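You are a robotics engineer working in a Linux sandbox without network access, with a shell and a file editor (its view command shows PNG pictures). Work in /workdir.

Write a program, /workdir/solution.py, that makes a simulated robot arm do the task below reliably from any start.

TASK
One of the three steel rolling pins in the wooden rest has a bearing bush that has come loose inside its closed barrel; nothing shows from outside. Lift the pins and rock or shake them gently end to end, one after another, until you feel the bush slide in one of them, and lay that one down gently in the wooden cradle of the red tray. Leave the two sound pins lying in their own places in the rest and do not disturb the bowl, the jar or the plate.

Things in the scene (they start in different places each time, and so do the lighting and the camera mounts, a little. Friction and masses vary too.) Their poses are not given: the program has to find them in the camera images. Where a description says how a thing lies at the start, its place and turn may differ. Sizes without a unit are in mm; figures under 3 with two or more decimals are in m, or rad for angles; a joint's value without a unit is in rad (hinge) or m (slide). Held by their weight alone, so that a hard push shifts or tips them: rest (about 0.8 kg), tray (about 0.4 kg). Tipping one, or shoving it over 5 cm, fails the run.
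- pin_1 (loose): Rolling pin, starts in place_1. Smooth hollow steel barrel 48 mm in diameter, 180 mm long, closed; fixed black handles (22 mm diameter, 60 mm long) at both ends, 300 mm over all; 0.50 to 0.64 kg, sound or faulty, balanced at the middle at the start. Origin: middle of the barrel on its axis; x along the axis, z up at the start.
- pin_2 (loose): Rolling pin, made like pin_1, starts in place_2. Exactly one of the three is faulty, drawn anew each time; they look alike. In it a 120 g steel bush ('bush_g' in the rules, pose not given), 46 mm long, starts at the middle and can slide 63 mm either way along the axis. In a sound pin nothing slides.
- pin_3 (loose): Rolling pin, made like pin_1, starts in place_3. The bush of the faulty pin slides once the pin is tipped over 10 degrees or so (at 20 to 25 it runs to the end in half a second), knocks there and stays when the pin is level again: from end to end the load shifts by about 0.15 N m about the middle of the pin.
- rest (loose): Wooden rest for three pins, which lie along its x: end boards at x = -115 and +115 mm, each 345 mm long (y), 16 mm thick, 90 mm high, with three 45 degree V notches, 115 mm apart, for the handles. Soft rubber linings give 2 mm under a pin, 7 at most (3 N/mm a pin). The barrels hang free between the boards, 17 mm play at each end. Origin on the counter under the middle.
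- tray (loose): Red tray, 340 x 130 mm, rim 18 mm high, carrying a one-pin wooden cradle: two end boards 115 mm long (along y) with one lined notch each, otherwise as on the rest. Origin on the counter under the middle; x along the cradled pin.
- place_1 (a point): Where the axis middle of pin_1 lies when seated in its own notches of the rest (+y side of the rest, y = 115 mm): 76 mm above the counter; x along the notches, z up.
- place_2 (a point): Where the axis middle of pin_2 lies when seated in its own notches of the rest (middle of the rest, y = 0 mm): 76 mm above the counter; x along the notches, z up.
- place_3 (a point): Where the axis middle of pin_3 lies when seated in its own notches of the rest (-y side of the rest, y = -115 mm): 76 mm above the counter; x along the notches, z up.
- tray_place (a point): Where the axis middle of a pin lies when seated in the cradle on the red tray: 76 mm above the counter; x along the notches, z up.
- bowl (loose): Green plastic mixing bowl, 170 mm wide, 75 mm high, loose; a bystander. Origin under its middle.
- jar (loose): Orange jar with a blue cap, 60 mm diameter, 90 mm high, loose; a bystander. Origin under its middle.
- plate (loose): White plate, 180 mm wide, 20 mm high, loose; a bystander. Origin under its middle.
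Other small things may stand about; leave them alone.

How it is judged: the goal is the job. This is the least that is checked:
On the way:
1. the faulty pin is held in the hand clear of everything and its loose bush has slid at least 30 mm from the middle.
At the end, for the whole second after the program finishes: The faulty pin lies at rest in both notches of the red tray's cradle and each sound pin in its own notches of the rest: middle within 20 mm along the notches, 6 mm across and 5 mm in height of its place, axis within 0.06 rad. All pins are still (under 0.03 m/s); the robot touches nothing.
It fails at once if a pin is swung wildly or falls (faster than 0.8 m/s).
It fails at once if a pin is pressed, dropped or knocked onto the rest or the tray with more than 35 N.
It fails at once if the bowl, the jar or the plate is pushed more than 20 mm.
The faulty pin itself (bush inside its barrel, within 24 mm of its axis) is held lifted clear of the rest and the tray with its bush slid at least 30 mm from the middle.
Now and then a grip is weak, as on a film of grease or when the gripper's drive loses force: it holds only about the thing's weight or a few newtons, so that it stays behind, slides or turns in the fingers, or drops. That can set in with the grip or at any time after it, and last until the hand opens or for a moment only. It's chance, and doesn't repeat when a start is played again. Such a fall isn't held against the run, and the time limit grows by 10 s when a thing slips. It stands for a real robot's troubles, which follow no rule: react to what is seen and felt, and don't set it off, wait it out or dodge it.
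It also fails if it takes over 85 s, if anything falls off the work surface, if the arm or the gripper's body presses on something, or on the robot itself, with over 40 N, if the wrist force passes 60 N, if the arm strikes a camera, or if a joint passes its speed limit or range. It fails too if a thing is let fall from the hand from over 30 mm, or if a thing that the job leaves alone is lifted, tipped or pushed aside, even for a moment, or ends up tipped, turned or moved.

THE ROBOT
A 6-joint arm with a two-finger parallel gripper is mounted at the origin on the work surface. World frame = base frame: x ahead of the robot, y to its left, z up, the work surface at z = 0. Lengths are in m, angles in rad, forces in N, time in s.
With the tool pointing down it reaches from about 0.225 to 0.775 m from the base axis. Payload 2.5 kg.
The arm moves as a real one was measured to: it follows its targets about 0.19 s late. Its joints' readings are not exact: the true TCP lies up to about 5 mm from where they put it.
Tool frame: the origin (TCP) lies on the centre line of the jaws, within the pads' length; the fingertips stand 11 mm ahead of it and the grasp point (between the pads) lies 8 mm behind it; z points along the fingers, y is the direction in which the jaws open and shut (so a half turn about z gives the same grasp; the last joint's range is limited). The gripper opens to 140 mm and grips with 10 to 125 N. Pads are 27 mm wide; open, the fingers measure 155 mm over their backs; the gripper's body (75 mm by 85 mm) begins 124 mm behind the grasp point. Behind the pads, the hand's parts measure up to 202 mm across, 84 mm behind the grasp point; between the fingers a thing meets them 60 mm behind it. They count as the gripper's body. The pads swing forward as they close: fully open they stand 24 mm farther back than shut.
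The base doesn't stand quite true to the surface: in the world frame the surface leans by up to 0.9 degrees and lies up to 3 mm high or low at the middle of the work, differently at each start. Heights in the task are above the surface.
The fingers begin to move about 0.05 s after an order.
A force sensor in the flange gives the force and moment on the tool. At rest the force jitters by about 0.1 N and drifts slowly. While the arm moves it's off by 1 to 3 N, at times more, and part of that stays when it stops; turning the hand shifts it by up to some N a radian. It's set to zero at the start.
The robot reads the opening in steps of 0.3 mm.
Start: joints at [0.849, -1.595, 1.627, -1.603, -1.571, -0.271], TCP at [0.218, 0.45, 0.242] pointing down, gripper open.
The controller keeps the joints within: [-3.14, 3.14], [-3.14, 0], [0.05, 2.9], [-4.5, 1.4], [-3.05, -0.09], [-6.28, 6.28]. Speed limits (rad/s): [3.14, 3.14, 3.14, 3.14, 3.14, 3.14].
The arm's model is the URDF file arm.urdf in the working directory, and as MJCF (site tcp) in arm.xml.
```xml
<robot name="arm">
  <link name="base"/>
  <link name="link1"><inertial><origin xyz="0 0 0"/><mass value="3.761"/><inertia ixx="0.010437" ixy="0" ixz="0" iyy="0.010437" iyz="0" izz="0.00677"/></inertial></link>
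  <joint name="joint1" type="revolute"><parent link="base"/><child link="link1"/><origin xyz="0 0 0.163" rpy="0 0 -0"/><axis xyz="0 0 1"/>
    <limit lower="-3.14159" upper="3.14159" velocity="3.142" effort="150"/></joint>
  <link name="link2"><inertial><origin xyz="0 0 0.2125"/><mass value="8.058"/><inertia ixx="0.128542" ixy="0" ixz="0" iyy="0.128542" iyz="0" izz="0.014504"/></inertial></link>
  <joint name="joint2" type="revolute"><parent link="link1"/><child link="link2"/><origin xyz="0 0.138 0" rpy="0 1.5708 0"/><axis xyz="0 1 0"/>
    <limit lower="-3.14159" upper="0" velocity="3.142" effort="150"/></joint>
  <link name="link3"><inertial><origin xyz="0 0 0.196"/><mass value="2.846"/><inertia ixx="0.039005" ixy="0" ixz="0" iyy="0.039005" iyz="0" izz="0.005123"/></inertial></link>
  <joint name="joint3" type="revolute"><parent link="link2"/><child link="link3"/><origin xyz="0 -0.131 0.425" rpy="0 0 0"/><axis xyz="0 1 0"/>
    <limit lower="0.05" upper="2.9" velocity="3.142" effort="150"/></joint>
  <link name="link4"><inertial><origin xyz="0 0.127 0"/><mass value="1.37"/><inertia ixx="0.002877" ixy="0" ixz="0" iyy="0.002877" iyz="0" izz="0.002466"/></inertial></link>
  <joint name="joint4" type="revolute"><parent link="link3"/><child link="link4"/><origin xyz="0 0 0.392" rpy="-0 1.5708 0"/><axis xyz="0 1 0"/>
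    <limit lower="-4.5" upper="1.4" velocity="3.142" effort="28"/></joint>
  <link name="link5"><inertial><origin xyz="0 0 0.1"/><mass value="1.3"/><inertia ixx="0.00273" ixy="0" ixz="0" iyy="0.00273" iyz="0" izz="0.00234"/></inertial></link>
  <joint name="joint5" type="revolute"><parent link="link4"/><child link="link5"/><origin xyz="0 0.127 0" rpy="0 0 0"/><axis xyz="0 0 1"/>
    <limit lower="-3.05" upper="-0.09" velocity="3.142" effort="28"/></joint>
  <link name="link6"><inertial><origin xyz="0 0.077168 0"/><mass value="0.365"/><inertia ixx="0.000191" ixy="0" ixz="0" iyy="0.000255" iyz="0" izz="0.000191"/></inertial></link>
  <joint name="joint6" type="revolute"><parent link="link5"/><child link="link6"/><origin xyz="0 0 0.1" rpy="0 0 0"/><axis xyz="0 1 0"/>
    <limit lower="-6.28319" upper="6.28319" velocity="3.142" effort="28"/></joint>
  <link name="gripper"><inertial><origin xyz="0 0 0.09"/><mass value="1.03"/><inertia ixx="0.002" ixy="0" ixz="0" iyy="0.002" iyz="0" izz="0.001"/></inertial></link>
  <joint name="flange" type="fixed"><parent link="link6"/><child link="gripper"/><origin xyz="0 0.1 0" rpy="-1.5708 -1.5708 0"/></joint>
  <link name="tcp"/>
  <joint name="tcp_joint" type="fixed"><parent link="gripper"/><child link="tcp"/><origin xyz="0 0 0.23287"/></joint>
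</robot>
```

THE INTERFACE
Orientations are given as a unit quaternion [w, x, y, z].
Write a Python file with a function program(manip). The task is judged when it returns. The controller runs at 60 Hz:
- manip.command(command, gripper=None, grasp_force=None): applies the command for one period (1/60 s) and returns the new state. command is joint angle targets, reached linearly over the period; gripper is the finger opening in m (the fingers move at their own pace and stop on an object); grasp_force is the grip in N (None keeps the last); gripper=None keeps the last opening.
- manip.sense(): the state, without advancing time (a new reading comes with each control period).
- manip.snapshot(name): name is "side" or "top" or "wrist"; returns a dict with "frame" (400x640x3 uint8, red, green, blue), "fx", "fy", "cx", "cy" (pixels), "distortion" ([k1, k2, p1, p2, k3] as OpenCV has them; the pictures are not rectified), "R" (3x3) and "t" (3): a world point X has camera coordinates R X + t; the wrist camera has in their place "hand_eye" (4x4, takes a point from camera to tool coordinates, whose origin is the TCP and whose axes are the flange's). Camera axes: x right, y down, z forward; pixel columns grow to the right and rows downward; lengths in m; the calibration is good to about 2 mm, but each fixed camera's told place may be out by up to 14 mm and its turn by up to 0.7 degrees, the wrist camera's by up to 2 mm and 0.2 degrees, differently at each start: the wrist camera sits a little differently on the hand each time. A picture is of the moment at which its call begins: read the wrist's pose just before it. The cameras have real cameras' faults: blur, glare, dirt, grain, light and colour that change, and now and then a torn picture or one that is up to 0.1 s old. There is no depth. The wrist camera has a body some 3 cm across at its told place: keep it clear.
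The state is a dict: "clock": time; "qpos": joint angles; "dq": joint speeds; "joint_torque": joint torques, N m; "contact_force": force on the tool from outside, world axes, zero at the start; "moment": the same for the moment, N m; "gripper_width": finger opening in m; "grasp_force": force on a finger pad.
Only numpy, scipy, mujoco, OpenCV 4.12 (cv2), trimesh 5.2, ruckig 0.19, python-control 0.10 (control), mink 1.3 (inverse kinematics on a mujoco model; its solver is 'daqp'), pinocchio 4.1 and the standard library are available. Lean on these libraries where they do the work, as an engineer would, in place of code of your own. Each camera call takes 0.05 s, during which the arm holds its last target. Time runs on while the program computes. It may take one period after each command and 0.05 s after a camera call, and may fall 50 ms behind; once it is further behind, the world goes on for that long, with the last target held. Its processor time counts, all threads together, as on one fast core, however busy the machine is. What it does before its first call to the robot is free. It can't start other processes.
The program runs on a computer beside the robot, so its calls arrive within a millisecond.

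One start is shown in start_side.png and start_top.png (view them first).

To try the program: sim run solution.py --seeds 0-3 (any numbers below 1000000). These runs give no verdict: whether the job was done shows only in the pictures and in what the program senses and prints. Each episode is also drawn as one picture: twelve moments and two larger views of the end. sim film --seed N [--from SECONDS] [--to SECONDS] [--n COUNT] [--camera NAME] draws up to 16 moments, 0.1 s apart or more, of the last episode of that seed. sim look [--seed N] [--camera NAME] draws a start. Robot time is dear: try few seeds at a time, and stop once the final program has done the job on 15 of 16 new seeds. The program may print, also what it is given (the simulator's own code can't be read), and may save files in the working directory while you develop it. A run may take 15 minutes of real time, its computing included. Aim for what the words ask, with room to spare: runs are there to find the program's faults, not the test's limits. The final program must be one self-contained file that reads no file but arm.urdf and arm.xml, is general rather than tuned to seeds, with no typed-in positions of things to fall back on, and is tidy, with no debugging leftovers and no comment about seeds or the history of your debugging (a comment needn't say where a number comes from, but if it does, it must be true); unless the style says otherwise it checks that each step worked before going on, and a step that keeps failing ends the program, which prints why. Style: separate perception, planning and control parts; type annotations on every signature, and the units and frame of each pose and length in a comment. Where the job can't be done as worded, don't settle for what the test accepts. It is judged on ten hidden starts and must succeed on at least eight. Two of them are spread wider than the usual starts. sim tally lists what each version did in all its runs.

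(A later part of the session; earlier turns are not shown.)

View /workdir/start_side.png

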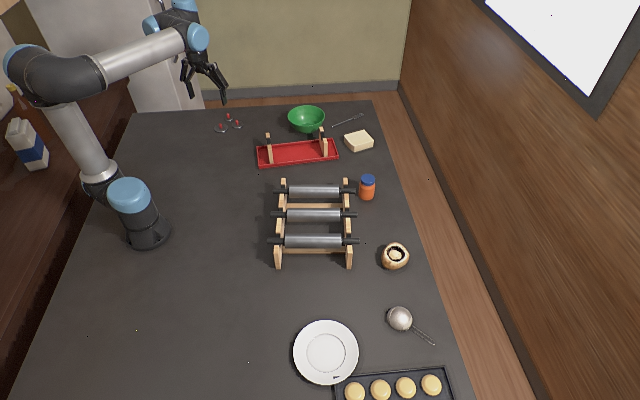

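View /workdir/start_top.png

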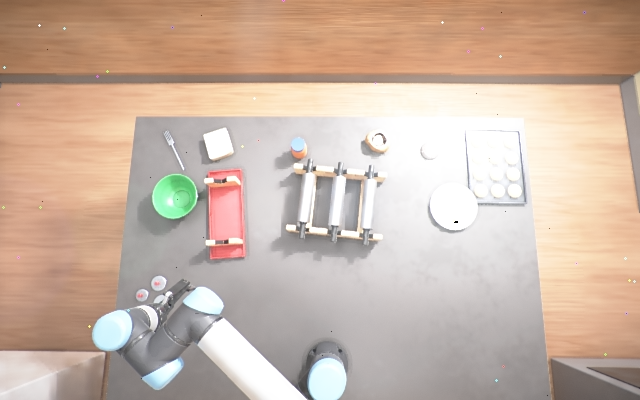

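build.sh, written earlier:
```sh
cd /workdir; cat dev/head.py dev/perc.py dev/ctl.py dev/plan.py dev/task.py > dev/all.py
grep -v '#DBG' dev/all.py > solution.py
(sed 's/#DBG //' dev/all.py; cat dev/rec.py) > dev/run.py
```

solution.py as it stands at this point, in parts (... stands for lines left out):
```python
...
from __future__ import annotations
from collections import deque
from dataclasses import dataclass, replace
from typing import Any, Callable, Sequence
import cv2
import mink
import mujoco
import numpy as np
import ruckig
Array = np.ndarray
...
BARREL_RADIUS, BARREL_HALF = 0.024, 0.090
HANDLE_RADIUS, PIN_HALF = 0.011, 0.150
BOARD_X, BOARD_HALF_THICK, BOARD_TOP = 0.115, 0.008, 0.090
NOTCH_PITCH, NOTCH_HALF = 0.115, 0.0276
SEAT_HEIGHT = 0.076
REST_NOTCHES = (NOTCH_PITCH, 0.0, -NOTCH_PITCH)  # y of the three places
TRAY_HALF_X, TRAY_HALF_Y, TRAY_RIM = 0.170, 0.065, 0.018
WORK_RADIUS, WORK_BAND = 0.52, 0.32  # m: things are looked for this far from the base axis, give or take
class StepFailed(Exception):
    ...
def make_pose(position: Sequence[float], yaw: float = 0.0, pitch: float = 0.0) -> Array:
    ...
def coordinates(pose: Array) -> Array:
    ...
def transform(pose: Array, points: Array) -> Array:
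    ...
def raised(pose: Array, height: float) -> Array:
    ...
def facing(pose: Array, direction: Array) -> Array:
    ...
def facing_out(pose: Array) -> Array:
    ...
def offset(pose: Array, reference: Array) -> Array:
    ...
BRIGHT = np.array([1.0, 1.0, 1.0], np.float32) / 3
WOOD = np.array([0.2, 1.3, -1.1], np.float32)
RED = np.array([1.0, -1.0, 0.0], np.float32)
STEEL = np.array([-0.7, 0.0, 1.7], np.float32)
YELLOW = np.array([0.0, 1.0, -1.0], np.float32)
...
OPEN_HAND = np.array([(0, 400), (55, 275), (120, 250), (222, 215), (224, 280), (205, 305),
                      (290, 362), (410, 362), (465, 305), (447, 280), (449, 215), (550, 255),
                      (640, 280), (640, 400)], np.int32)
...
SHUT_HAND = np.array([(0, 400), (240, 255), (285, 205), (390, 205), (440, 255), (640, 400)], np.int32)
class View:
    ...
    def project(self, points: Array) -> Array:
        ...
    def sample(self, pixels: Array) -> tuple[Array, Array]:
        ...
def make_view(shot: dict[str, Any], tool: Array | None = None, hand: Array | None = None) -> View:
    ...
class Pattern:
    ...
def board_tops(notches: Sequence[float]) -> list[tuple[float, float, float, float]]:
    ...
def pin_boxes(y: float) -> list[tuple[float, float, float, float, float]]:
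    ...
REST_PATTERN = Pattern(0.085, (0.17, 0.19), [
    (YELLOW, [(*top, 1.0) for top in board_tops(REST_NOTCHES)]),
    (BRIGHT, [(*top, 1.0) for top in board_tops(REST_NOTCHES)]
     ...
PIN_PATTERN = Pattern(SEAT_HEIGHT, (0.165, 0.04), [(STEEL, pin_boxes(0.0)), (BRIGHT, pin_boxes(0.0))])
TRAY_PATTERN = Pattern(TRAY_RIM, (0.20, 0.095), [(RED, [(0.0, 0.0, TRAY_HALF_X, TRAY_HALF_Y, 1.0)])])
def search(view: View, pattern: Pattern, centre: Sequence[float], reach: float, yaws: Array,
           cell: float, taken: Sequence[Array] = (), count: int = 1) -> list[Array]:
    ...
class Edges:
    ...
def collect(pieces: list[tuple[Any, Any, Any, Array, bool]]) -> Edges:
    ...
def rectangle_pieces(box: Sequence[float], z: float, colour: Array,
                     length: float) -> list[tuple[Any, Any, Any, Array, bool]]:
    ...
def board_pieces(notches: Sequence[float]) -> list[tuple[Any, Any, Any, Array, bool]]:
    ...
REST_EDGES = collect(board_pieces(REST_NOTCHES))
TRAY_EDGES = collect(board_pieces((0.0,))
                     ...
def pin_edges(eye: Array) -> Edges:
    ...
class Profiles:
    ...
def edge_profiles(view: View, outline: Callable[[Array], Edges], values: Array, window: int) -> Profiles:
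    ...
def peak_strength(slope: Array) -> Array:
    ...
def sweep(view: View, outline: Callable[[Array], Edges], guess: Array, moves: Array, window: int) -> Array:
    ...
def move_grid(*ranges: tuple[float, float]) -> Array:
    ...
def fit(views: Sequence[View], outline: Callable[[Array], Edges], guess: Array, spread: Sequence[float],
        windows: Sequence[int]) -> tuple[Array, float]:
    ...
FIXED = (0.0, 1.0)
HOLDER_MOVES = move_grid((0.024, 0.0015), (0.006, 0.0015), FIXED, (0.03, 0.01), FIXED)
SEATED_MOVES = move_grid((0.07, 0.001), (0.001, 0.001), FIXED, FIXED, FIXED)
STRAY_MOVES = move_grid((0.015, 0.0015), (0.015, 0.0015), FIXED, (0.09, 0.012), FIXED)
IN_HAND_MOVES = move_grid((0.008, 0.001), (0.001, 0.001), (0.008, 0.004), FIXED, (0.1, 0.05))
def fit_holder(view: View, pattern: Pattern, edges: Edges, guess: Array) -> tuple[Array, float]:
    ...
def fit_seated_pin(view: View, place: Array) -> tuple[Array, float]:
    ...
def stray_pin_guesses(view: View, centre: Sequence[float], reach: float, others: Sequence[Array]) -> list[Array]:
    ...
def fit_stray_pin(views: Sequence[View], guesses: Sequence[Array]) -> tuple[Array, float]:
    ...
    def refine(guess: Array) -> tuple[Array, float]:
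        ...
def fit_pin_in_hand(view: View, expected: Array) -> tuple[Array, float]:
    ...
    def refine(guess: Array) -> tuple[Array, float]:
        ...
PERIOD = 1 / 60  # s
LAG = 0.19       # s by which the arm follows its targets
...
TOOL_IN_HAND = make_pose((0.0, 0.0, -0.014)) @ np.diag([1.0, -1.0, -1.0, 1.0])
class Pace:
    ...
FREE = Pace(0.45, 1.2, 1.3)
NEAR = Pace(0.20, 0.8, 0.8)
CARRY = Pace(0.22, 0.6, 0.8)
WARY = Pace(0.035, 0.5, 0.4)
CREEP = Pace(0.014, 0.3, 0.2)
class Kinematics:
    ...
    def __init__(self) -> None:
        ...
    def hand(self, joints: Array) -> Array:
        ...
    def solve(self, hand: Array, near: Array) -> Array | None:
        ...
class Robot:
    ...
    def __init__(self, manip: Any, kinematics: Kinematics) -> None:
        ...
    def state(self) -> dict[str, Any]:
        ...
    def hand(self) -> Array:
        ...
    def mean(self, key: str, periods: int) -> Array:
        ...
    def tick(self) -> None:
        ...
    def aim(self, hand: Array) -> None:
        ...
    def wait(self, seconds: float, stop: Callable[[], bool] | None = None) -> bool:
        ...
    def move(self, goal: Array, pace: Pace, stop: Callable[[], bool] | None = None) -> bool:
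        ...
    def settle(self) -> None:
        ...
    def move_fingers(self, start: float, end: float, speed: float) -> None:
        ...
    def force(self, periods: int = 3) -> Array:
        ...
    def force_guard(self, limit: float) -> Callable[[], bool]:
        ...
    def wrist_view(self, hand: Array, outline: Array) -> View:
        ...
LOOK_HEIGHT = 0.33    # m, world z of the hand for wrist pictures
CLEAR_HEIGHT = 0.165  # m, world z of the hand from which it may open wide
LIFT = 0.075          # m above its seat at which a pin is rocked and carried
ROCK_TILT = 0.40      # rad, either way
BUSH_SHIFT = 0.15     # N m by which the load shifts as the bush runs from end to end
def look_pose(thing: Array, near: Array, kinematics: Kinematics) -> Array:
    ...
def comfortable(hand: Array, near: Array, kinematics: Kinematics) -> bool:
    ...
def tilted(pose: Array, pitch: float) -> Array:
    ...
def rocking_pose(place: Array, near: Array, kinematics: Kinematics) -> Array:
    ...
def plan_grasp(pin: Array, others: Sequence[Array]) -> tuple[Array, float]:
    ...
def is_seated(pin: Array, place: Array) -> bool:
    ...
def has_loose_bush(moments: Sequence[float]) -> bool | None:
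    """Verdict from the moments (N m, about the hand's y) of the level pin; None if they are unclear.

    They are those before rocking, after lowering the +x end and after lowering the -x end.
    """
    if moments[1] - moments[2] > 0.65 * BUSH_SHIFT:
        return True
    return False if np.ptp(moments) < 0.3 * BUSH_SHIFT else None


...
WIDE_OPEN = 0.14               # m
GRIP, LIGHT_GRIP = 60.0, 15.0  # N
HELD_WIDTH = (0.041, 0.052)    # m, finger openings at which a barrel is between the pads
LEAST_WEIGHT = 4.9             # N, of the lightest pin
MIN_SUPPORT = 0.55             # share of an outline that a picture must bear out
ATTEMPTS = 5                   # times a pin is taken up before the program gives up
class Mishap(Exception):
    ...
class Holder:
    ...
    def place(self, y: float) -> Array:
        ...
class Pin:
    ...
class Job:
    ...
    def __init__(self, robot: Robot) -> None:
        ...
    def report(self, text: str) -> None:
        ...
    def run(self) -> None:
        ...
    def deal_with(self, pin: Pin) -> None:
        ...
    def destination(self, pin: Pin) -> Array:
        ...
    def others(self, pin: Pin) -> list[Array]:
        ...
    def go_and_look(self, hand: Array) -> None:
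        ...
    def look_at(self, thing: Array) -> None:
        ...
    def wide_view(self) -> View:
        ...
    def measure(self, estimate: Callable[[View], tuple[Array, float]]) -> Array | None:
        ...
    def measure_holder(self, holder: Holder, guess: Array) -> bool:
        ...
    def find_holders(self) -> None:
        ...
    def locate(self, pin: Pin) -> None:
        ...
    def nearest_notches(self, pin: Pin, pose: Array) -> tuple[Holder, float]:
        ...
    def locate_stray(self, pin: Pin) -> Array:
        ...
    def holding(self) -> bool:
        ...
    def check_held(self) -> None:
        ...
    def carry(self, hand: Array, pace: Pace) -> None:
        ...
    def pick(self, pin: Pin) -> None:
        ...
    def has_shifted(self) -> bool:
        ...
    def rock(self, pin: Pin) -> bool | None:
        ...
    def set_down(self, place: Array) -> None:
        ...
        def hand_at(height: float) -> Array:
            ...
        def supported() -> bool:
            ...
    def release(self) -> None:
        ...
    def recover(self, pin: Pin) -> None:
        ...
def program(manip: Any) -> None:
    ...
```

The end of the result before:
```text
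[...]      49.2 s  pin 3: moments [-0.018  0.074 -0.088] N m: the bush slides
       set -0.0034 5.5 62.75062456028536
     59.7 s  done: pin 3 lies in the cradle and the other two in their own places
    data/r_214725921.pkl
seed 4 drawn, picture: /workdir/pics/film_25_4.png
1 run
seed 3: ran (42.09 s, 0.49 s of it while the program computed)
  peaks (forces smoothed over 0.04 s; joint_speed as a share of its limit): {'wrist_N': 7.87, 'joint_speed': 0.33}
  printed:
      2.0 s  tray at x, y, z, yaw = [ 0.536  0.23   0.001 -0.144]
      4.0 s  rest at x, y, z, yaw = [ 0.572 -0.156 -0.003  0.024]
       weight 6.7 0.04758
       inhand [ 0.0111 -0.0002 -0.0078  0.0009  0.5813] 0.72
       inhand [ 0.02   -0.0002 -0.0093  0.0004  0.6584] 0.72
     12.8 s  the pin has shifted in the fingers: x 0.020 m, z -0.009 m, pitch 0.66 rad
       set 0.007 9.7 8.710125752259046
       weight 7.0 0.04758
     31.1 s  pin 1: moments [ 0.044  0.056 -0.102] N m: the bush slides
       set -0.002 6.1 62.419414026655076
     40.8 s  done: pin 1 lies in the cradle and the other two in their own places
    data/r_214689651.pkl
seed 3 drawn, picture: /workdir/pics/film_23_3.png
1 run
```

```bash
cd /workdir; sed -i 's/np.ptp(moments) < 0.3 \* BUSH_SHIFT/np.ptp(moments) < 0.36 * BUSH_SHIFT/' dev/plan.py; sh dev/build.sh; cat > dev/t5.py <<'E'
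import sys; sys.path.insert(0,'.')
from solution import *
np.set_printoptions(precision=2,suppress=True)
k=Kinematics(); q0=np.array([0.849,-1.595,1.627,-1.603,-1.571,-0.271])
for x in (.33,.4,.55,.65,.7):
  for y in (.1,-.2,-.3):
    o=[]
    for yaw in (-.5,0,.5):
        R=make_pose((x,y,0),yaw)
        try:
            L=look_pose(R,q0,k); q=k.solve(L,q0); s='L%.2f'%L[2,3]
            for n in REST_NOTCHES:
                p=R@make_pose((0,n,.076)); qq=k.solve(p,q)
                if qq is None: s+=' XX'; continue
                s+=' %3d'%round(1000*np.linalg.norm((rocking_pose(p,qq,k)-p)[:2,3]))
        except StepFailed as e: s=str(e)[:20]
        o.append(s)
    print(x,y,o)
E
python dev/t5.py; cat solution.py; awk 'length>115' solution.py | wc -l
```

```text
0.33 0.1 ['L0.33   0   0   0', 'L0.33   0   0   0', 'L0.33   0   0   0']
0.33 -0.2 ['L0.33   0   0   0', 'L0.33   0   0   0', 'L0.33   0   0   0']
0.33 -0.3 ['L0.33   0   0   0', 'L0.33   0   0   0', 'L0.33   0   0   0']
0.4 0.1 ['L0.33   0   0   0', 'L0.33   0   0   0', 'L0.33   0   0   0']
0.4 -0.2 ['L0.33   0   0   0', 'L0.33   0   0   0', 'L0.33   0   0   0']
0.4 -0.3 ['L0.33   0   0   0', 'L0.33   0   0   0', 'L0.33   0   0   0']
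0.55 0.1 ['L0.33   0   0   0', 'L0.33   0   0   0', 'L0.33   0   0   0']
0.55 -0.2 ['L0.33   0   0   0', 'L0.33   0   0   0', 'L0.33   0   0   0']
0.55 -0.3 ['L0.33   0   0   0', 'L0.33   0   0   0', 'L0.33   0   0   0']
0.65 0.1 ['L0.33   0   0   0', 'L0.33   0   0   0', 'L0.33   0   0   0']
0.65 -0.2 ['L0.33   0   0   0', 'L0.33   0   0   0', 'L0.33   0   0   0']
0.65 -0.3 ['L0.33  30   0   0', 'L0.33   0   0  60', 'L0.33   0   0  60']
0.7 0.1 ['L0.33  60   0   0', 'L0.33  30   0   0', 'L0.33   0   0  60']
0.7 -0.2 ['L0.33  60  30   0', 'L0.33   0  30  60', 'L0.33   0   0  60']
0.7 -0.3 ['L0.33 100  60  60', 'L0.33   0  60 100', 'L0.33   0   0 100']
"""Find the rolling pin with the loose bush by rocking the pins, and lay it in the tray's cradle.

Units: m, rad, N, N m, s and, in pictures, pixels (px). A "pose" is a 4x4 homogeneous matrix,
given in the world (robot base) frame unless its comment names another. A pin's frame has its
origin in the middle of the barrel and x along the axis; the frames of the rest and the tray
lie on the counter under their middles, with x along the pins they carry.
"""
from __future__ import annotations

from collections import deque
from dataclasses import dataclass, replace
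from typing import Any, Callable, Sequence

import cv2
import mink
import mujoco
import numpy as np
import ruckig

Array = np.ndarray

# ======================================================================================
# The things' shapes (m, each in the thing's own frame) and shared geometry
# ======================================================================================

BARREL_RADIUS, BARREL_HALF = 0.024, 0.090
HANDLE_RADIUS, PIN_HALF = 0.011, 0.150
BOARD_X, BOARD_HALF_THICK, BOARD_TOP = 0.115, 0.008, 0.090
NOTCH_PITCH, NOTCH_HALF = 0.115, 0.0276
SEAT_HEIGHT = 0.076
REST_NOTCHES = (NOTCH_PITCH, 0.0, -NOTCH_PITCH)  # y of the three places
TRAY_HALF_X, TRAY_HALF_Y, TRAY_RIM = 0.170, 0.065, 0.018
WORK_RADIUS, WORK_BAND = 0.52, 0.32  # m: things are looked for this far from the base axis, give or take


class StepFailed(Exception):
    """A step did not work, and trying again has not helped or is not safe."""


def make_pose(position: Sequence[float], yaw: float = 0.0, pitch: float = 0.0) -> Array:
    """Pose at `position` (m), turned by `yaw` about z and then by `pitch` about its own y (rad)."""
    cy, sy, cp, sp = np.cos(yaw), np.sin(yaw), np.cos(pitch), np.sin(pitch)
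    return np.array([[cy * cp, -sy, cy * sp, position[0]],
                     [sy * cp, cy, sy * sp, position[1]],
                     [-sp, 0.0, cp, position[2]],
                     [0.0, 0.0, 0.0, 1.0]])


def coordinates(pose: Array) -> Array:
    """[x, y, z (m), yaw, pitch (rad)] of a pose, as make_pose takes them; roll is dropped."""
    axis = pose[:3, 0]
    return np.r_[pose[:3, 3], np.arctan2(axis[1], axis[0]), -np.arcsin(np.clip(axis[2], -1, 1))]


def transform(pose: Array, points: Array) -> Array:
    """Points (..., 3; m) of the pose's own frame, in the frame that the pose is given in."""
    return points @ pose[:3, :3].T + pose[:3, 3]


def raised(pose: Array, height: float) -> Array:
    """The pose moved by `height` (m) along world z."""
    return make_pose((0.0, 0.0, height)) @ pose


def facing(pose: Array, direction: Array) -> Array:
    """Of a thing that is alike at both ends, the pose whose x points more along `direction`."""
    return pose if pose[:2, 0] @ direction[:2] >= 0 else pose @ make_pose((0.0, 0.0, 0.0), np.pi)


def facing_out(pose: Array) -> Array:
    """The same, with x pointing away from the robot's base."""
    return facing(pose, pose[:3, 3])


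def offset(pose: Array, reference: Array) -> Array:
    """Coordinates (m, rad) of a pose in the frame of another."""
    return coordinates(np.linalg.inv(reference) @ pose)


# ======================================================================================
# Perception: a template search for a first guess, then a 3-D model fitted to the edges
# ======================================================================================

# Weights on (red, green, blue) under which a material stands out from what is round it.
BRIGHT = np.array([1.0, 1.0, 1.0], np.float32) / 3
WOOD = np.array([0.2, 1.3, -1.1], np.float32)
RED = np.array([1.0, -1.0, 0.0], np.float32)
STEEL = np.array([-0.7, 0.0, 1.7], np.float32)
YELLOW = np.array([0.0, 1.0, -1.0], np.float32)

# Where the opened hand shows in the wrist picture (px).
OPEN_HAND = np.array([(0, 400), (55, 275), (120, 250), (222, 215), (224, 280), (205, 305),
                      (290, 362), (410, 362), (465, 305), (447, 280), (449, 215), (550, 255),
                      (640, 280), (640, 400)], np.int32)
# The same for the hand shut on a barrel.
SHUT_HAND = np.array([(0, 400), (240, 255), (285, 205), (390, 205), (440, 255), (640, 400)], np.int32)


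@dataclass
class View:
    """One picture with its camera."""
    image: Array       # rows x columns x (red, green, blue), float32
    usable: Array      # rows x columns, 0 where the hand is in the way
    matrix: Array      # 3x3 camera matrix, px
    distortion: Array  # k1, k2, p1, p2, k3
    camera: Array      # camera pose, in the frame in which things are to be measured

    def project(self, points: Array) -> Array:
        """Pixels (..., 2) of points (..., 3; m, in the view's frame)."""
        local = (points - self.camera[:3, 3]) @ self.camera[:3, :3]
        depth = np.maximum(local[..., 2], 1e-3)
        x, y = np.clip(local[..., 0] / depth, -1.2, 1.2), np.clip(local[..., 1] / depth, -1.2, 1.2)
        k1, k2, p1, p2, k3 = self.distortion
        r2 = x * x + y * y
        radial = 1 + r2 * (k1 + r2 * (k2 + r2 * k3))
        u = x * radial + 2 * p1 * x * y + p2 * (r2 + 2 * x * x)
        v = y * radial + 2 * p2 * x * y + p1 * (r2 + 2 * y * y)
        return np.stack([u, v], -1) * self.matrix[[0, 1], [0, 1]] + self.matrix[:2, 2]

    def sample(self, pixels: Array) -> tuple[Array, Array]:
        """Colours at a 2-D array of pixels, and whether each of them is in sight."""
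        where = pixels.astype(np.float32)
        return (cv2.remap(self.image, where, None, cv2.INTER_LINEAR, borderMode=cv2.BORDER_REPLICATE),
                cv2.remap(self.usable, where, None, cv2.INTER_NEAREST) > 0)


def make_view(shot: dict[str, Any], tool: Array | None = None, hand: Array | None = None) -> View:
    """View from a snapshot. The wrist camera needs the tool's pose and the hand's outline (px)."""
    if tool is None:
        camera = np.eye(4)
        camera[:3, :3] = np.transpose(shot["R"])
        camera[:3, 3] = -camera[:3, :3] @ shot["t"]
    else:
        camera = tool @ shot["hand_eye"]
    usable = np.ones(shot["frame"].shape[:2], np.uint8)
    if hand is not None:
        cv2.fillPoly(usable, [hand], 0)
    image = cv2.GaussianBlur(cv2.medianBlur(shot["frame"], 3).astype(np.float32), (0, 0), 0.7)
    matrix = np.array([[shot["fx"], 0, shot["cx"]], [0, shot["fy"], shot["cy"]], [0, 0, 1.0]])
    return View(image, usable, matrix, np.asarray(shot["distortion"], float), camera)


@dataclass(frozen=True)
class Pattern:
    """How a thing looks from above: boxes (x, y, half x, half y in m, value) for each colour."""
    height: float                 # m above the counter at which the boxes lie
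    half: tuple[float, float]     # m, half size of the pattern
    layers: list[tuple[Array, list[tuple[float, float, float, float, float]]]]


def board_tops(notches: Sequence[float]) -> list[tuple[float, float, float, float]]:
    """The wooden top faces between the notches: x, y, half x, half y (m, holder's frame)."""
    ends = [min(notches) - NOTCH_PITCH / 2, max(notches) + NOTCH_PITCH / 2]
    cuts = sorted(ends + [y + side * NOTCH_HALF for y in notches for side in (-1, 1)])
    return [(x, (low + high) / 2, BOARD_HALF_THICK, (high - low) / 2)
            for x in (-BOARD_X, BOARD_X) for low, high in zip(cuts[::2], cuts[1::2])]


def pin_boxes(y: float) -> list[tuple[float, float, float, float, float]]:
    """Dark handles and bright barrel of a pin that lies along x at `y` (m)."""
    return [(0.0, y, PIN_HALF, HANDLE_RADIUS, -1.0), (0.0, y, BARREL_HALF, BARREL_RADIUS, 1.0)]


REST_PATTERN = Pattern(0.085, (0.17, 0.19), [
    (YELLOW, [(*top, 1.0) for top in board_tops(REST_NOTCHES)]),
    (BRIGHT, [(*top, 1.0) for top in board_tops(REST_NOTCHES)]
     + [box for y in REST_NOTCHES for box in pin_boxes(y)])])
PIN_PATTERN = Pattern(SEAT_HEIGHT, (0.165, 0.04), [(STEEL, pin_boxes(0.0)), (BRIGHT, pin_boxes(0.0))])
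TRAY_PATTERN = Pattern(TRAY_RIM, (0.20, 0.095), [(RED, [(0.0, 0.0, TRAY_HALF_X, TRAY_HALF_Y, 1.0)])])


def search(view: View, pattern: Pattern, centre: Sequence[float], reach: float, yaws: Array,
           cell: float, taken: Sequence[Array] = (), count: int = 1) -> list[Array]:
    """The `count` best matches of a pattern within `reach` (m) of `centre` (world x, y), on a grid of `cell` m.

    Spots out of the arm's range and along the barrels of the pins in `taken` (poses) are left out.
    Returns the poses on the counter under the matches, the best first.
    """
    nx, ny = (int(half / cell) for half in pattern.half)
    x, y = np.meshgrid(np.arange(-nx, nx + 1) * cell, np.arange(-ny, ny + 1) * cell)
    templates = []
    for _, boxes in pattern.layers:
        template = np.zeros(x.shape, np.float32)
        for bx, by, hx, hy, value in boxes:
            cover = (np.clip((hx - abs(x - bx)) / cell + 0.5, 0, 1)
                     * np.clip((hy - abs(y - by)) / cell + 0.5, 0, 1))
            template += cover * (value - template)
        templates.append(template)

    steps = int(reach / cell)
    radius = int(np.hypot(nx + steps, ny + steps)) + 1
    x, y = np.meshgrid(*2 * [np.arange(-radius, radius + 1) * cell])
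    plane = np.dstack([x + centre[0], y + centre[1], np.full(x.shape, pattern.height)])
    overhead, seen = view.sample(view.project(plane))
    overhead[~seen] = np.median(view.image[::8, ::8], axis=(0, 1))
    layers = [overhead @ colour for colour, _ in pattern.layers]

    peaks = []
    size = (2 * (nx + steps) + 1, 2 * (ny + steps) + 1)
    x, y = np.meshgrid(*2 * [np.arange(-steps, steps + 1) * cell])
    grid = np.dstack([x, y, np.zeros(x.shape)])
    for yaw in yaws:
        frame = make_pose((centre[0], centre[1], 0.0), yaw)
        warp = np.c_[frame[:2, :2], radius - frame[:2, :2] @ (nx + steps, ny + steps)]
        scores = np.mean([cv2.matchTemplate(cv2.warpAffine(layer, warp, size, flags=cv2.WARP_INVERSE_MAP
                                                           | cv2.INTER_LINEAR),
                                            template, cv2.TM_CCOEFF_NORMED)
                          for layer, template in zip(layers, templates)], axis=0)
        spots = transform(frame, grid)
        scores[abs(np.linalg.norm(spots, axis=2) - WORK_RADIUS) > WORK_BAND] = -1
        for pin in taken:
            scores[np.all(abs(transform(np.linalg.inv(pin), spots)[..., :2]) < (PIN_HALF, 0.04), axis=2)] = -1
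        for _ in range(count):
            _, score, _, (column, row) = cv2.minMaxLoc(scores)
            peaks.append((score, make_pose(spots[row, column], yaw)))
            cv2.circle(scores, (column, row), int(0.03 / cell), -1.0, cv2.FILLED)

    matches: list[Array] = []
    for _, pose in sorted(peaks, key=lambda peak: -peak[0]):
        if len(matches) < count and not any(np.all(abs(offset(pose, old))[[0, 1, 3]] < (0.04, 0.025, 0.25))
                                            for old in matches):
            matches.append(pose)
    return [facing_out(pose) for pose in matches]


@dataclass
class Edges:
    """Short pieces of a thing's outline (m, in the thing's frame)."""
    middle: Array    # n x 3
    along: Array     # n x 3, from the middle of a piece to its end
    outward: Array   # n x 3, away from the thing
    colour: Array    # n x 3, weights under which the inside is brighter than the outside
    signed: Array    # n, False where it may as well be darker


def collect(pieces: list[tuple[Any, Any, Any, Array, bool]]) -> Edges:
    """Edges from a list of (middle, along, outward, colour, signed)."""
    return Edges(*(np.array(column) for column in zip(*pieces)))


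def rectangle_pieces(box: Sequence[float], z: float, colour: Array,
                     length: float) -> list[tuple[Any, Any, Any, Array, bool]]:
    """The sides of a level box (x, y, half x, half y) at height `z`, cut into about `length` (m)."""
    pieces = []
    middle, half = np.array([box[0], box[1], z]), box[2:4]
    for across, along in ((0, 1), (1, 0)):
        count = max(1, round(2 * half[along] / length))
        step = np.eye(3)[along] * half[along] / count
        for out in (np.eye(3)[across], -np.eye(3)[across]):
            pieces += [(middle + out * half[across] + (2 * i + 1 - count) * step, 0.6 * step, out,
                        colour, True) for i in range(count)]
    return pieces


def board_pieces(notches: Sequence[float]) -> list[tuple[Any, Any, Any, Array, bool]]:
    """Outline of the top faces of a holder's two boards."""
    return [piece for top in board_tops(notches) for piece in rectangle_pieces(top, BOARD_TOP, WOOD, 0.03)]


REST_EDGES = collect(board_pieces(REST_NOTCHES))
TRAY_EDGES = collect(board_pieces((0.0,))
                     + rectangle_pieces((0.0, 0.0, TRAY_HALF_X, TRAY_HALF_Y), TRAY_RIM, RED, 0.045))


def pin_edges(eye: Array) -> Edges:
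    """Outline of a pin as seen from `eye` (m, pin frame)."""
    facing, distance = np.arctan2(eye[2], eye[1]), np.hypot(eye[1], eye[2])
    axis = np.array([1.0, 0.0, 0.0])
    pieces = []
    for radius, stations, end, turns, colour in (
            (BARREL_RADIUS, (0.012, 0.034, 0.056, 0.078), BARREL_HALF, (-0.9, -0.3, 0.0, 0.3, 0.9), BRIGHT),
            (HANDLE_RADIUS, (0.100, 0.131, 0.142), PIN_HALF, (-0.4, 0.4), -BRIGHT)):
        graze = np.arccos(min(radius / distance, 1.0))
        for side in (-1, 1):
            for angle in (facing - graze, facing + graze):
                out = np.array([0.0, np.cos(angle), np.sin(angle)])
                pieces += [(side * x * axis + radius * out, 0.25 * radius * axis, out, colour,
                            radius == HANDLE_RADIUS) for x in stations]
            for angle in facing + np.array(turns):
                out = np.array([0.0, np.cos(angle), np.sin(angle)])
                pieces.append((side * end * axis + radius * out, 0.002 * np.cross(axis, out),
                               side * axis, colour, True))
    return collect(pieces)


@dataclass
class Profiles:
< truncated lines 303-695 >
...notches in the rest's frame
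    pose: Array                 # where it was last seen, or let go of
    seated: bool = True         # whether it was last seen lying in notches
    faulty: bool | None = None  # None until that is known


class Job:
    """Finds the things, tests the pins one after another and puts each where it belongs."""

    def __init__(self, robot: Robot) -> None:
        self.robot = robot
        self.parking = robot.target
        self.rest = Holder("rest", REST_PATTERN, REST_EDGES)
        self.tray = Holder("tray", TRAY_PATTERN, TRAY_EDGES)
        self.pins: list[Pin] = []
        self.in_view: Holder | None = None  # the holder just measured from where the hand still is
        self.in_hand = np.eye(4)            # pose of the held pin, when level, in the hand's frame
        self.askew = False                  # whether it may hang otherwise than that
        self.light_width = 0.0              # m, finger opening at which it is held only lightly

    def report(self, text: str) -> None:
        print(f"{self.robot.state['clock']:5.1f} s  {text}")

    def run(self) -> None:
        """Do the whole job."""
        self.find_holders()
        self.pins = [Pin(f"pin {i + 1}", y, self.rest.place(y)) for i, y in enumerate(REST_NOTCHES)]
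        for pin in 2 * self.pins:
            pin.faulty = None
            self.deal_with(pin)
            if pin.faulty:
                break
        else:
            raise StepFailed("no bush was felt to slide in any of the pins")
        for other in self.pins:
            if other is not pin:
                other.faulty = False
                self.deal_with(other)
        self.report(f"done: {pin.name} lies in the cradle and the other two in their own places")

    def deal_with(self, pin: Pin) -> None:
        """Test a pin if that is still to do, and go on until it is seen to lie where it belongs."""
        for attempt in range(ATTEMPTS + 1):
            self.locate(pin)
            if pin.faulty is not None and is_seated(pin.pose, self.destination(pin)):
                return
            if attempt == ATTEMPTS:
                break
            try:
                self.pick(pin)
                if pin.faulty is None:
                    pin.faulty = self.rock(pin)
                self.set_down(self.destination(pin))
            except Mishap as mishap:
                self.report(f"{pin.name}: {mishap}")
                self.recover(pin)
            pin.pose = self.robot.hand()
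        raise StepFailed(f"{pin.name} is not tested and in its place after {ATTEMPTS} attempts")

    def destination(self, pin: Pin) -> Array:
        """The place in which a pin belongs, as far as is known."""
        return self.tray.place(0.0) if pin.faulty else self.rest.place(pin.notch)

    def others(self, pin: Pin) -> list[Array]:
        """Poses of the other pins."""
        return [other.pose for other in self.pins if other is not pin]

    # ---- looking ----

    def go_and_look(self, hand: Array) -> None:
        """Take the empty hand up and over to a pose for pictures, open it and let it come to rest."""
        robot = self.robot
        self.in_view = None
        if robot.target[2, 3] < CLEAR_HEIGHT:
            robot.move(raised(robot.target, CLEAR_HEIGHT - robot.target[2, 3]), NEAR)
        robot.opening = WIDE_OPEN
        robot.move(hand, FREE)
        robot.settle()

    def look_at(self, thing: Array) -> None:
        """Bring the wrist camera over a pose."""
        self.go_and_look(look_pose(thing, self.robot.joints, self.robot.kinematics))

    def wide_view(self) -> View:
        """A picture from the wrist past the open fingers, for measuring in the world frame."""
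        return self.robot.wrist_view(self.robot.hand(), OPEN_HAND)

    def measure(self, estimate: Callable[[View], tuple[Array, float]]) -> Array | None:
        """A pose on which two wrist pictures agree, which guards against torn ones; else None."""
        poses: list[Array] = []
        for _ in range(4):
            pose, support = estimate(self.wide_view())
            if support >= MIN_SUPPORT:
                if any(np.all(abs(offset(pose, old)) < (0.003, 0.003, 0.006, 0.025, 0.06)) for old in poses):
                    return pose
                poses.append(pose)
        return None

    def measure_holder(self, holder: Holder, guess: Array) -> bool:
        """Measure a holder from right above it. Returns whether it was found near the guess."""
        for _ in range(2):
            self.look_at(guess)
            pose = self.measure(lambda view: fit_holder(view, holder.pattern, holder.edges, guess))
            if pose is None:
                return False
            centred, guess = np.linalg.norm(offset(pose, guess)[:2]) < 0.04, pose
            if centred:
                break
        holder.pose, self.in_view = guess, holder
        return True

    def find_holders(self) -> None:
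        """Find the tray and the rest roughly in a fixed camera's picture, then exactly from the wrist."""
        cameras = ("top", "side", "top")
        views = [make_view(self.robot.manip.snapshot(name)) for name in cameras]
        yaws = np.radians(np.arange(-90, 90, 5))
        for holder in (self.tray, self.rest):
            guesses = (search(view, holder.pattern, (WORK_RADIUS, 0.0), 0.6, yaws, 0.007)[0] for view in views)
            if not any(self.measure_holder(holder, guess) for guess in guesses):
                raise StepFailed(f"the {holder.name} was not found")
            self.report(f"{holder.name} at x, y, z, yaw = {np.round(coordinates(holder.pose)[:4], 3)}")

    def locate(self, pin: Pin) -> None:
        """Bring a pin's pose up to date, and that of the holder it was last over."""
        holder, notch = self.nearest_notches(pin, pin.pose)
        if self.in_view is not holder and not self.measure_holder(holder, holder.pose):
            self.report(f"the {holder.name} is hard to make out; going by where it was")
        place = holder.place(notch)
        pose = self.measure(lambda view: fit_seated_pin(view, place))
        if pose is None or not is_seated(pose, place):
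            pose = self.locate_stray(pin)
        pin.seated = is_seated(pose, place)
        if pin.seated:
            pose = place @ make_pose((offset(pose, place)[0], 0.0, 0.0))
        else:
            self.report(f"{pin.name} lies astray, at x, y, z, yaw, pitch = {np.round(coordinates(pose), 3)}")
        pin.pose = pose

    def nearest_notches(self, pin: Pin, pose: Array) -> tuple[Holder, float]:
        """Of the notches that a pin may lie in, those nearest a pose: their holder and y (m) on it."""
        choices = [(self.rest, pin.notch)] + ([(self.tray, 0.0)] if pin.faulty else [])
        return min(choices, key=lambda c: np.linalg.norm(offset(pose, c[0].place(c[1]))[:2]))

    def locate_stray(self, pin: Pin) -> Array:
        """Pose of a pin that is not in its notches: look where it was lost, then all over."""
        others = self.others(pin)
        for attempt in range(3):
            centre = pin.pose
            if attempt:
                self.go_and_look(self.parking)
                view = make_view(self.robot.manip.snapshot("top"))
                centre, _ = fit_stray_pin([view], stray_pin_guesses(view, centre[:2, 3], 0.3, others))
            if self.in_view is None or np.linalg.norm(offset(centre, self.robot.target)[:2]) > 0.15:
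                self.look_at(centre)
            view = self.wide_view()
            rough, support = fit_stray_pin([view], stray_pin_guesses(view, centre[:2, 3], 0.15, others))
            if support < 0.8 * MIN_SUPPORT:
                continue
            views = []
            for side in (0.05, -0.05):
                self.look_at(rough @ make_pose((0.0, side, 0.0)))
                views.append(self.wide_view())
            pose, support = fit_stray_pin(views, [rough] + stray_pin_guesses(views[0], rough[:2, 3], 0.03, others))
            if support >= MIN_SUPPORT:
                return pose
        raise StepFailed(f"{pin.name} is nowhere to be seen")

    # ---- handling ----

    def holding(self) -> bool:
        """Whether a barrel is between the pads."""
        width, squeeze = self.robot.state["gripper_width"], self.robot.mean("grasp_force", 6)
        return HELD_WIDTH[0] < width < HELD_WIDTH[1] and squeeze > 0.3

    def check_held(self) -> None:
        """Raise a mishap if the pin has gone from the fingers."""
        if not self.holding():
            raise Mishap("it slipped out of the fingers")

    def carry(self, hand: Array, pace: Pace) -> None:
        """Move the hand with a pin in it, watching for the pin's loss and for things in its way."""
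        blocked = self.robot.force_guard(14.0)
        arrived = self.robot.move(hand, pace, lambda: not self.holding() or blocked())
        self.check_held()
        if not arrived:
            raise Mishap("it bumped into something")

    def pick(self, pin: Pin) -> None:
        """Grip a pin by its middle, check that it comes along, and lift it level and clear."""
        robot = self.robot
        grasp, opening = plan_grasp(pin.pose, self.others(pin))
        self.in_view, self.in_hand, self.askew = None, np.linalg.inv(grasp) @ pin.pose, not pin.seated
        robot.opening, robot.grip = opening, LIGHT_GRIP
        robot.move(raised(grasp, max(0.065, 0.14 - grasp[2, 3])), FREE)
        robot.wait(LAG)
        if not robot.move(grasp, NEAR if pin.seated else WARY, robot.force_guard(10.0)):
            raise Mishap("the fingers bumped into something on the way down")
        robot.settle()
        empty = robot.force(8)[2]

        robot.move_fingers(opening, 0.058, 0.2)
        robot.move_fingers(0.058, 0.040, 0.04)
        self.light_width = robot.state["gripper_width"]
        robot.opening, robot.grip = 0.0, GRIP
        robot.wait(0.2)
        if not self.holding() or robot.state["grasp_force"] < GRIP / 2:
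            self.release()
            raise Mishap("the fingers did not get a firm grip")
        robot.move(raised(grasp, 0.010), NEAR)
        robot.settle()
        if empty - robot.force(6)[2] < LEAST_WEIGHT / 2:
            robot.move(grasp, WARY, robot.force_guard(8.0))
            self.release()
            raise Mishap("it stayed behind")

        x, y, _, yaw, pitch = coordinates(grasp)
        clear = self.rest.place(0.0)[2, 3] + LIFT
        if abs(pitch) > 0.05:
            self.carry(make_pose((x, y, clear + 0.02), yaw, pitch), CARRY)
        self.carry(make_pose((x, y, clear), yaw), CARRY)

    def has_shifted(self) -> bool:
        """Look at the held pin. If it has slid or turned in the fingers, note that."""
        for _ in range(2):
            self.check_held()
            pose, support = fit_pin_in_hand(self.robot.wrist_view(np.eye(4), SHUT_HAND), self.in_hand)
            if np.all(abs(offset(pose, self.in_hand))[[0, 2, 4]] < (0.006, 0.012, 0.2)):
                return False
        x, _, z, _, pitch = coordinates(pose)
        self.report(f"the pin has shifted in the fingers: x {x:.3f} m, z {z:.3f} m, pitch {pitch:.2f} rad")
        self.askew = True
        if support >= MIN_SUPPORT and abs(pitch) < 0.35:  # a steeper pin is measured too poorly to go by
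            self.in_hand = make_pose((x, 0.0, np.clip(z, -0.015, 0.005)))
        return True

    def rock(self, pin: Pin) -> bool | None:
        """Tip the held pin each way and weigh it level in between. None: the test must be repeated."""
        robot = self.robot
        level = rocking_pose(self.rest.place(pin.notch), robot.joints, robot.kinematics)
        self.carry(raised(robot.target, level[2, 3] - robot.target[2, 3]), CARRY)
        moments = []
        for tilt in (0.0, ROCK_TILT, -ROCK_TILT):
            if tilt:
                self.carry(tilted(level, tilt), CARRY)
                robot.wait(0.55, lambda: not self.holding())
            self.carry(level, CARRY)
            robot.settle()
            robot.wait(0.2)
            moments.append(robot.mean("moment", 12) @ level[:3, 1])
            if self.has_shifted():
                return None
        verdict = has_loose_bush(moments)
        word = {True: "the bush slides", False: "sound", None: "unclear"}[verdict]
        self.report(f"{pin.name}: moments {np.round(moments, 3)} N m: {word}")
        return verdict

    def set_down(self, place: Array) -> None:
        """Carry the held pin over a place, lower it until the notches take its weight, and let go.

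        The hand stays level. A pin that hangs askew is held lightly, so that the notches turn it level.
        """
        robot = self.robot

        def hand_at(height: float) -> Array:
            """Hand pose that holds the pin `height` (m) above the place."""
            return raised(place, height) @ np.linalg.inv(self.in_hand)

        def supported() -> bool:
            load, gap = robot.force(4)[2] - hanging, robot.hand()[2, 3] - hand_at(0.0)[2, 3]
            if load > 3.5:
                robot.opening = self.light_width
            return load > (5.0 if gap < 0.006 else 9.0) or not self.holding()

        if np.linalg.norm(offset(robot.target, hand_at(LIFT))) > 0.005:
            self.carry(hand_at(max(LIFT, robot.target[2, 3] - place[2, 3])), CARRY)
            robot.settle()
            self.has_shifted()
        hanging = robot.force(6)[2]
        if self.askew:
            robot.opening = self.light_width
            self.carry(hand_at(0.030), WARY)
            robot.settle()
            self.has_shifted()
            self.carry(hand_at(0.030), WARY)
        else:
            self.carry(hand_at(0.028), CARRY)
        if self.askew or robot.move(hand_at(0.008), WARY, supported):
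            robot.move(hand_at(-0.012), CREEP, supported)
        robot.wait(LAG + 0.1)
        self.check_held()
        self.release()

    def release(self) -> None:
        """Open the fingers slowly, just enough to clear the barrel."""
        self.robot.move_fingers(0.047, 0.056, 0.06)
        self.robot.move_fingers(0.056, 0.068, 0.2)
        self.robot.wait(0.1)

    def recover(self, pin: Pin) -> None:
        """After a mishap, lift a pin that is still in the hand and lay it in the nearest of its notches."""
        robot = self.robot
        for _ in range(3):
            if not self.holding():
                return
            self.askew, robot.opening = True, 0.0
            robot.move(raised(robot.target, 0.035), NEAR)
            holder, notch = self.nearest_notches(pin, robot.target)
            try:
                self.set_down(holder.place(notch))
                return
            except Mishap as mishap:
                self.report(f"{pin.name}: {mishap}")
        raise StepFailed(f"{pin.name} cannot be set down")


def program(manip: Any) -> None:
    """Entry point."""
    cv2.setNumThreads(1)
    job = Job(Robot(manip, Kinematics()))
    try:
        job.run()
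    except StepFailed as failure:
        job.report(f"giving up: {failure}")
0
```

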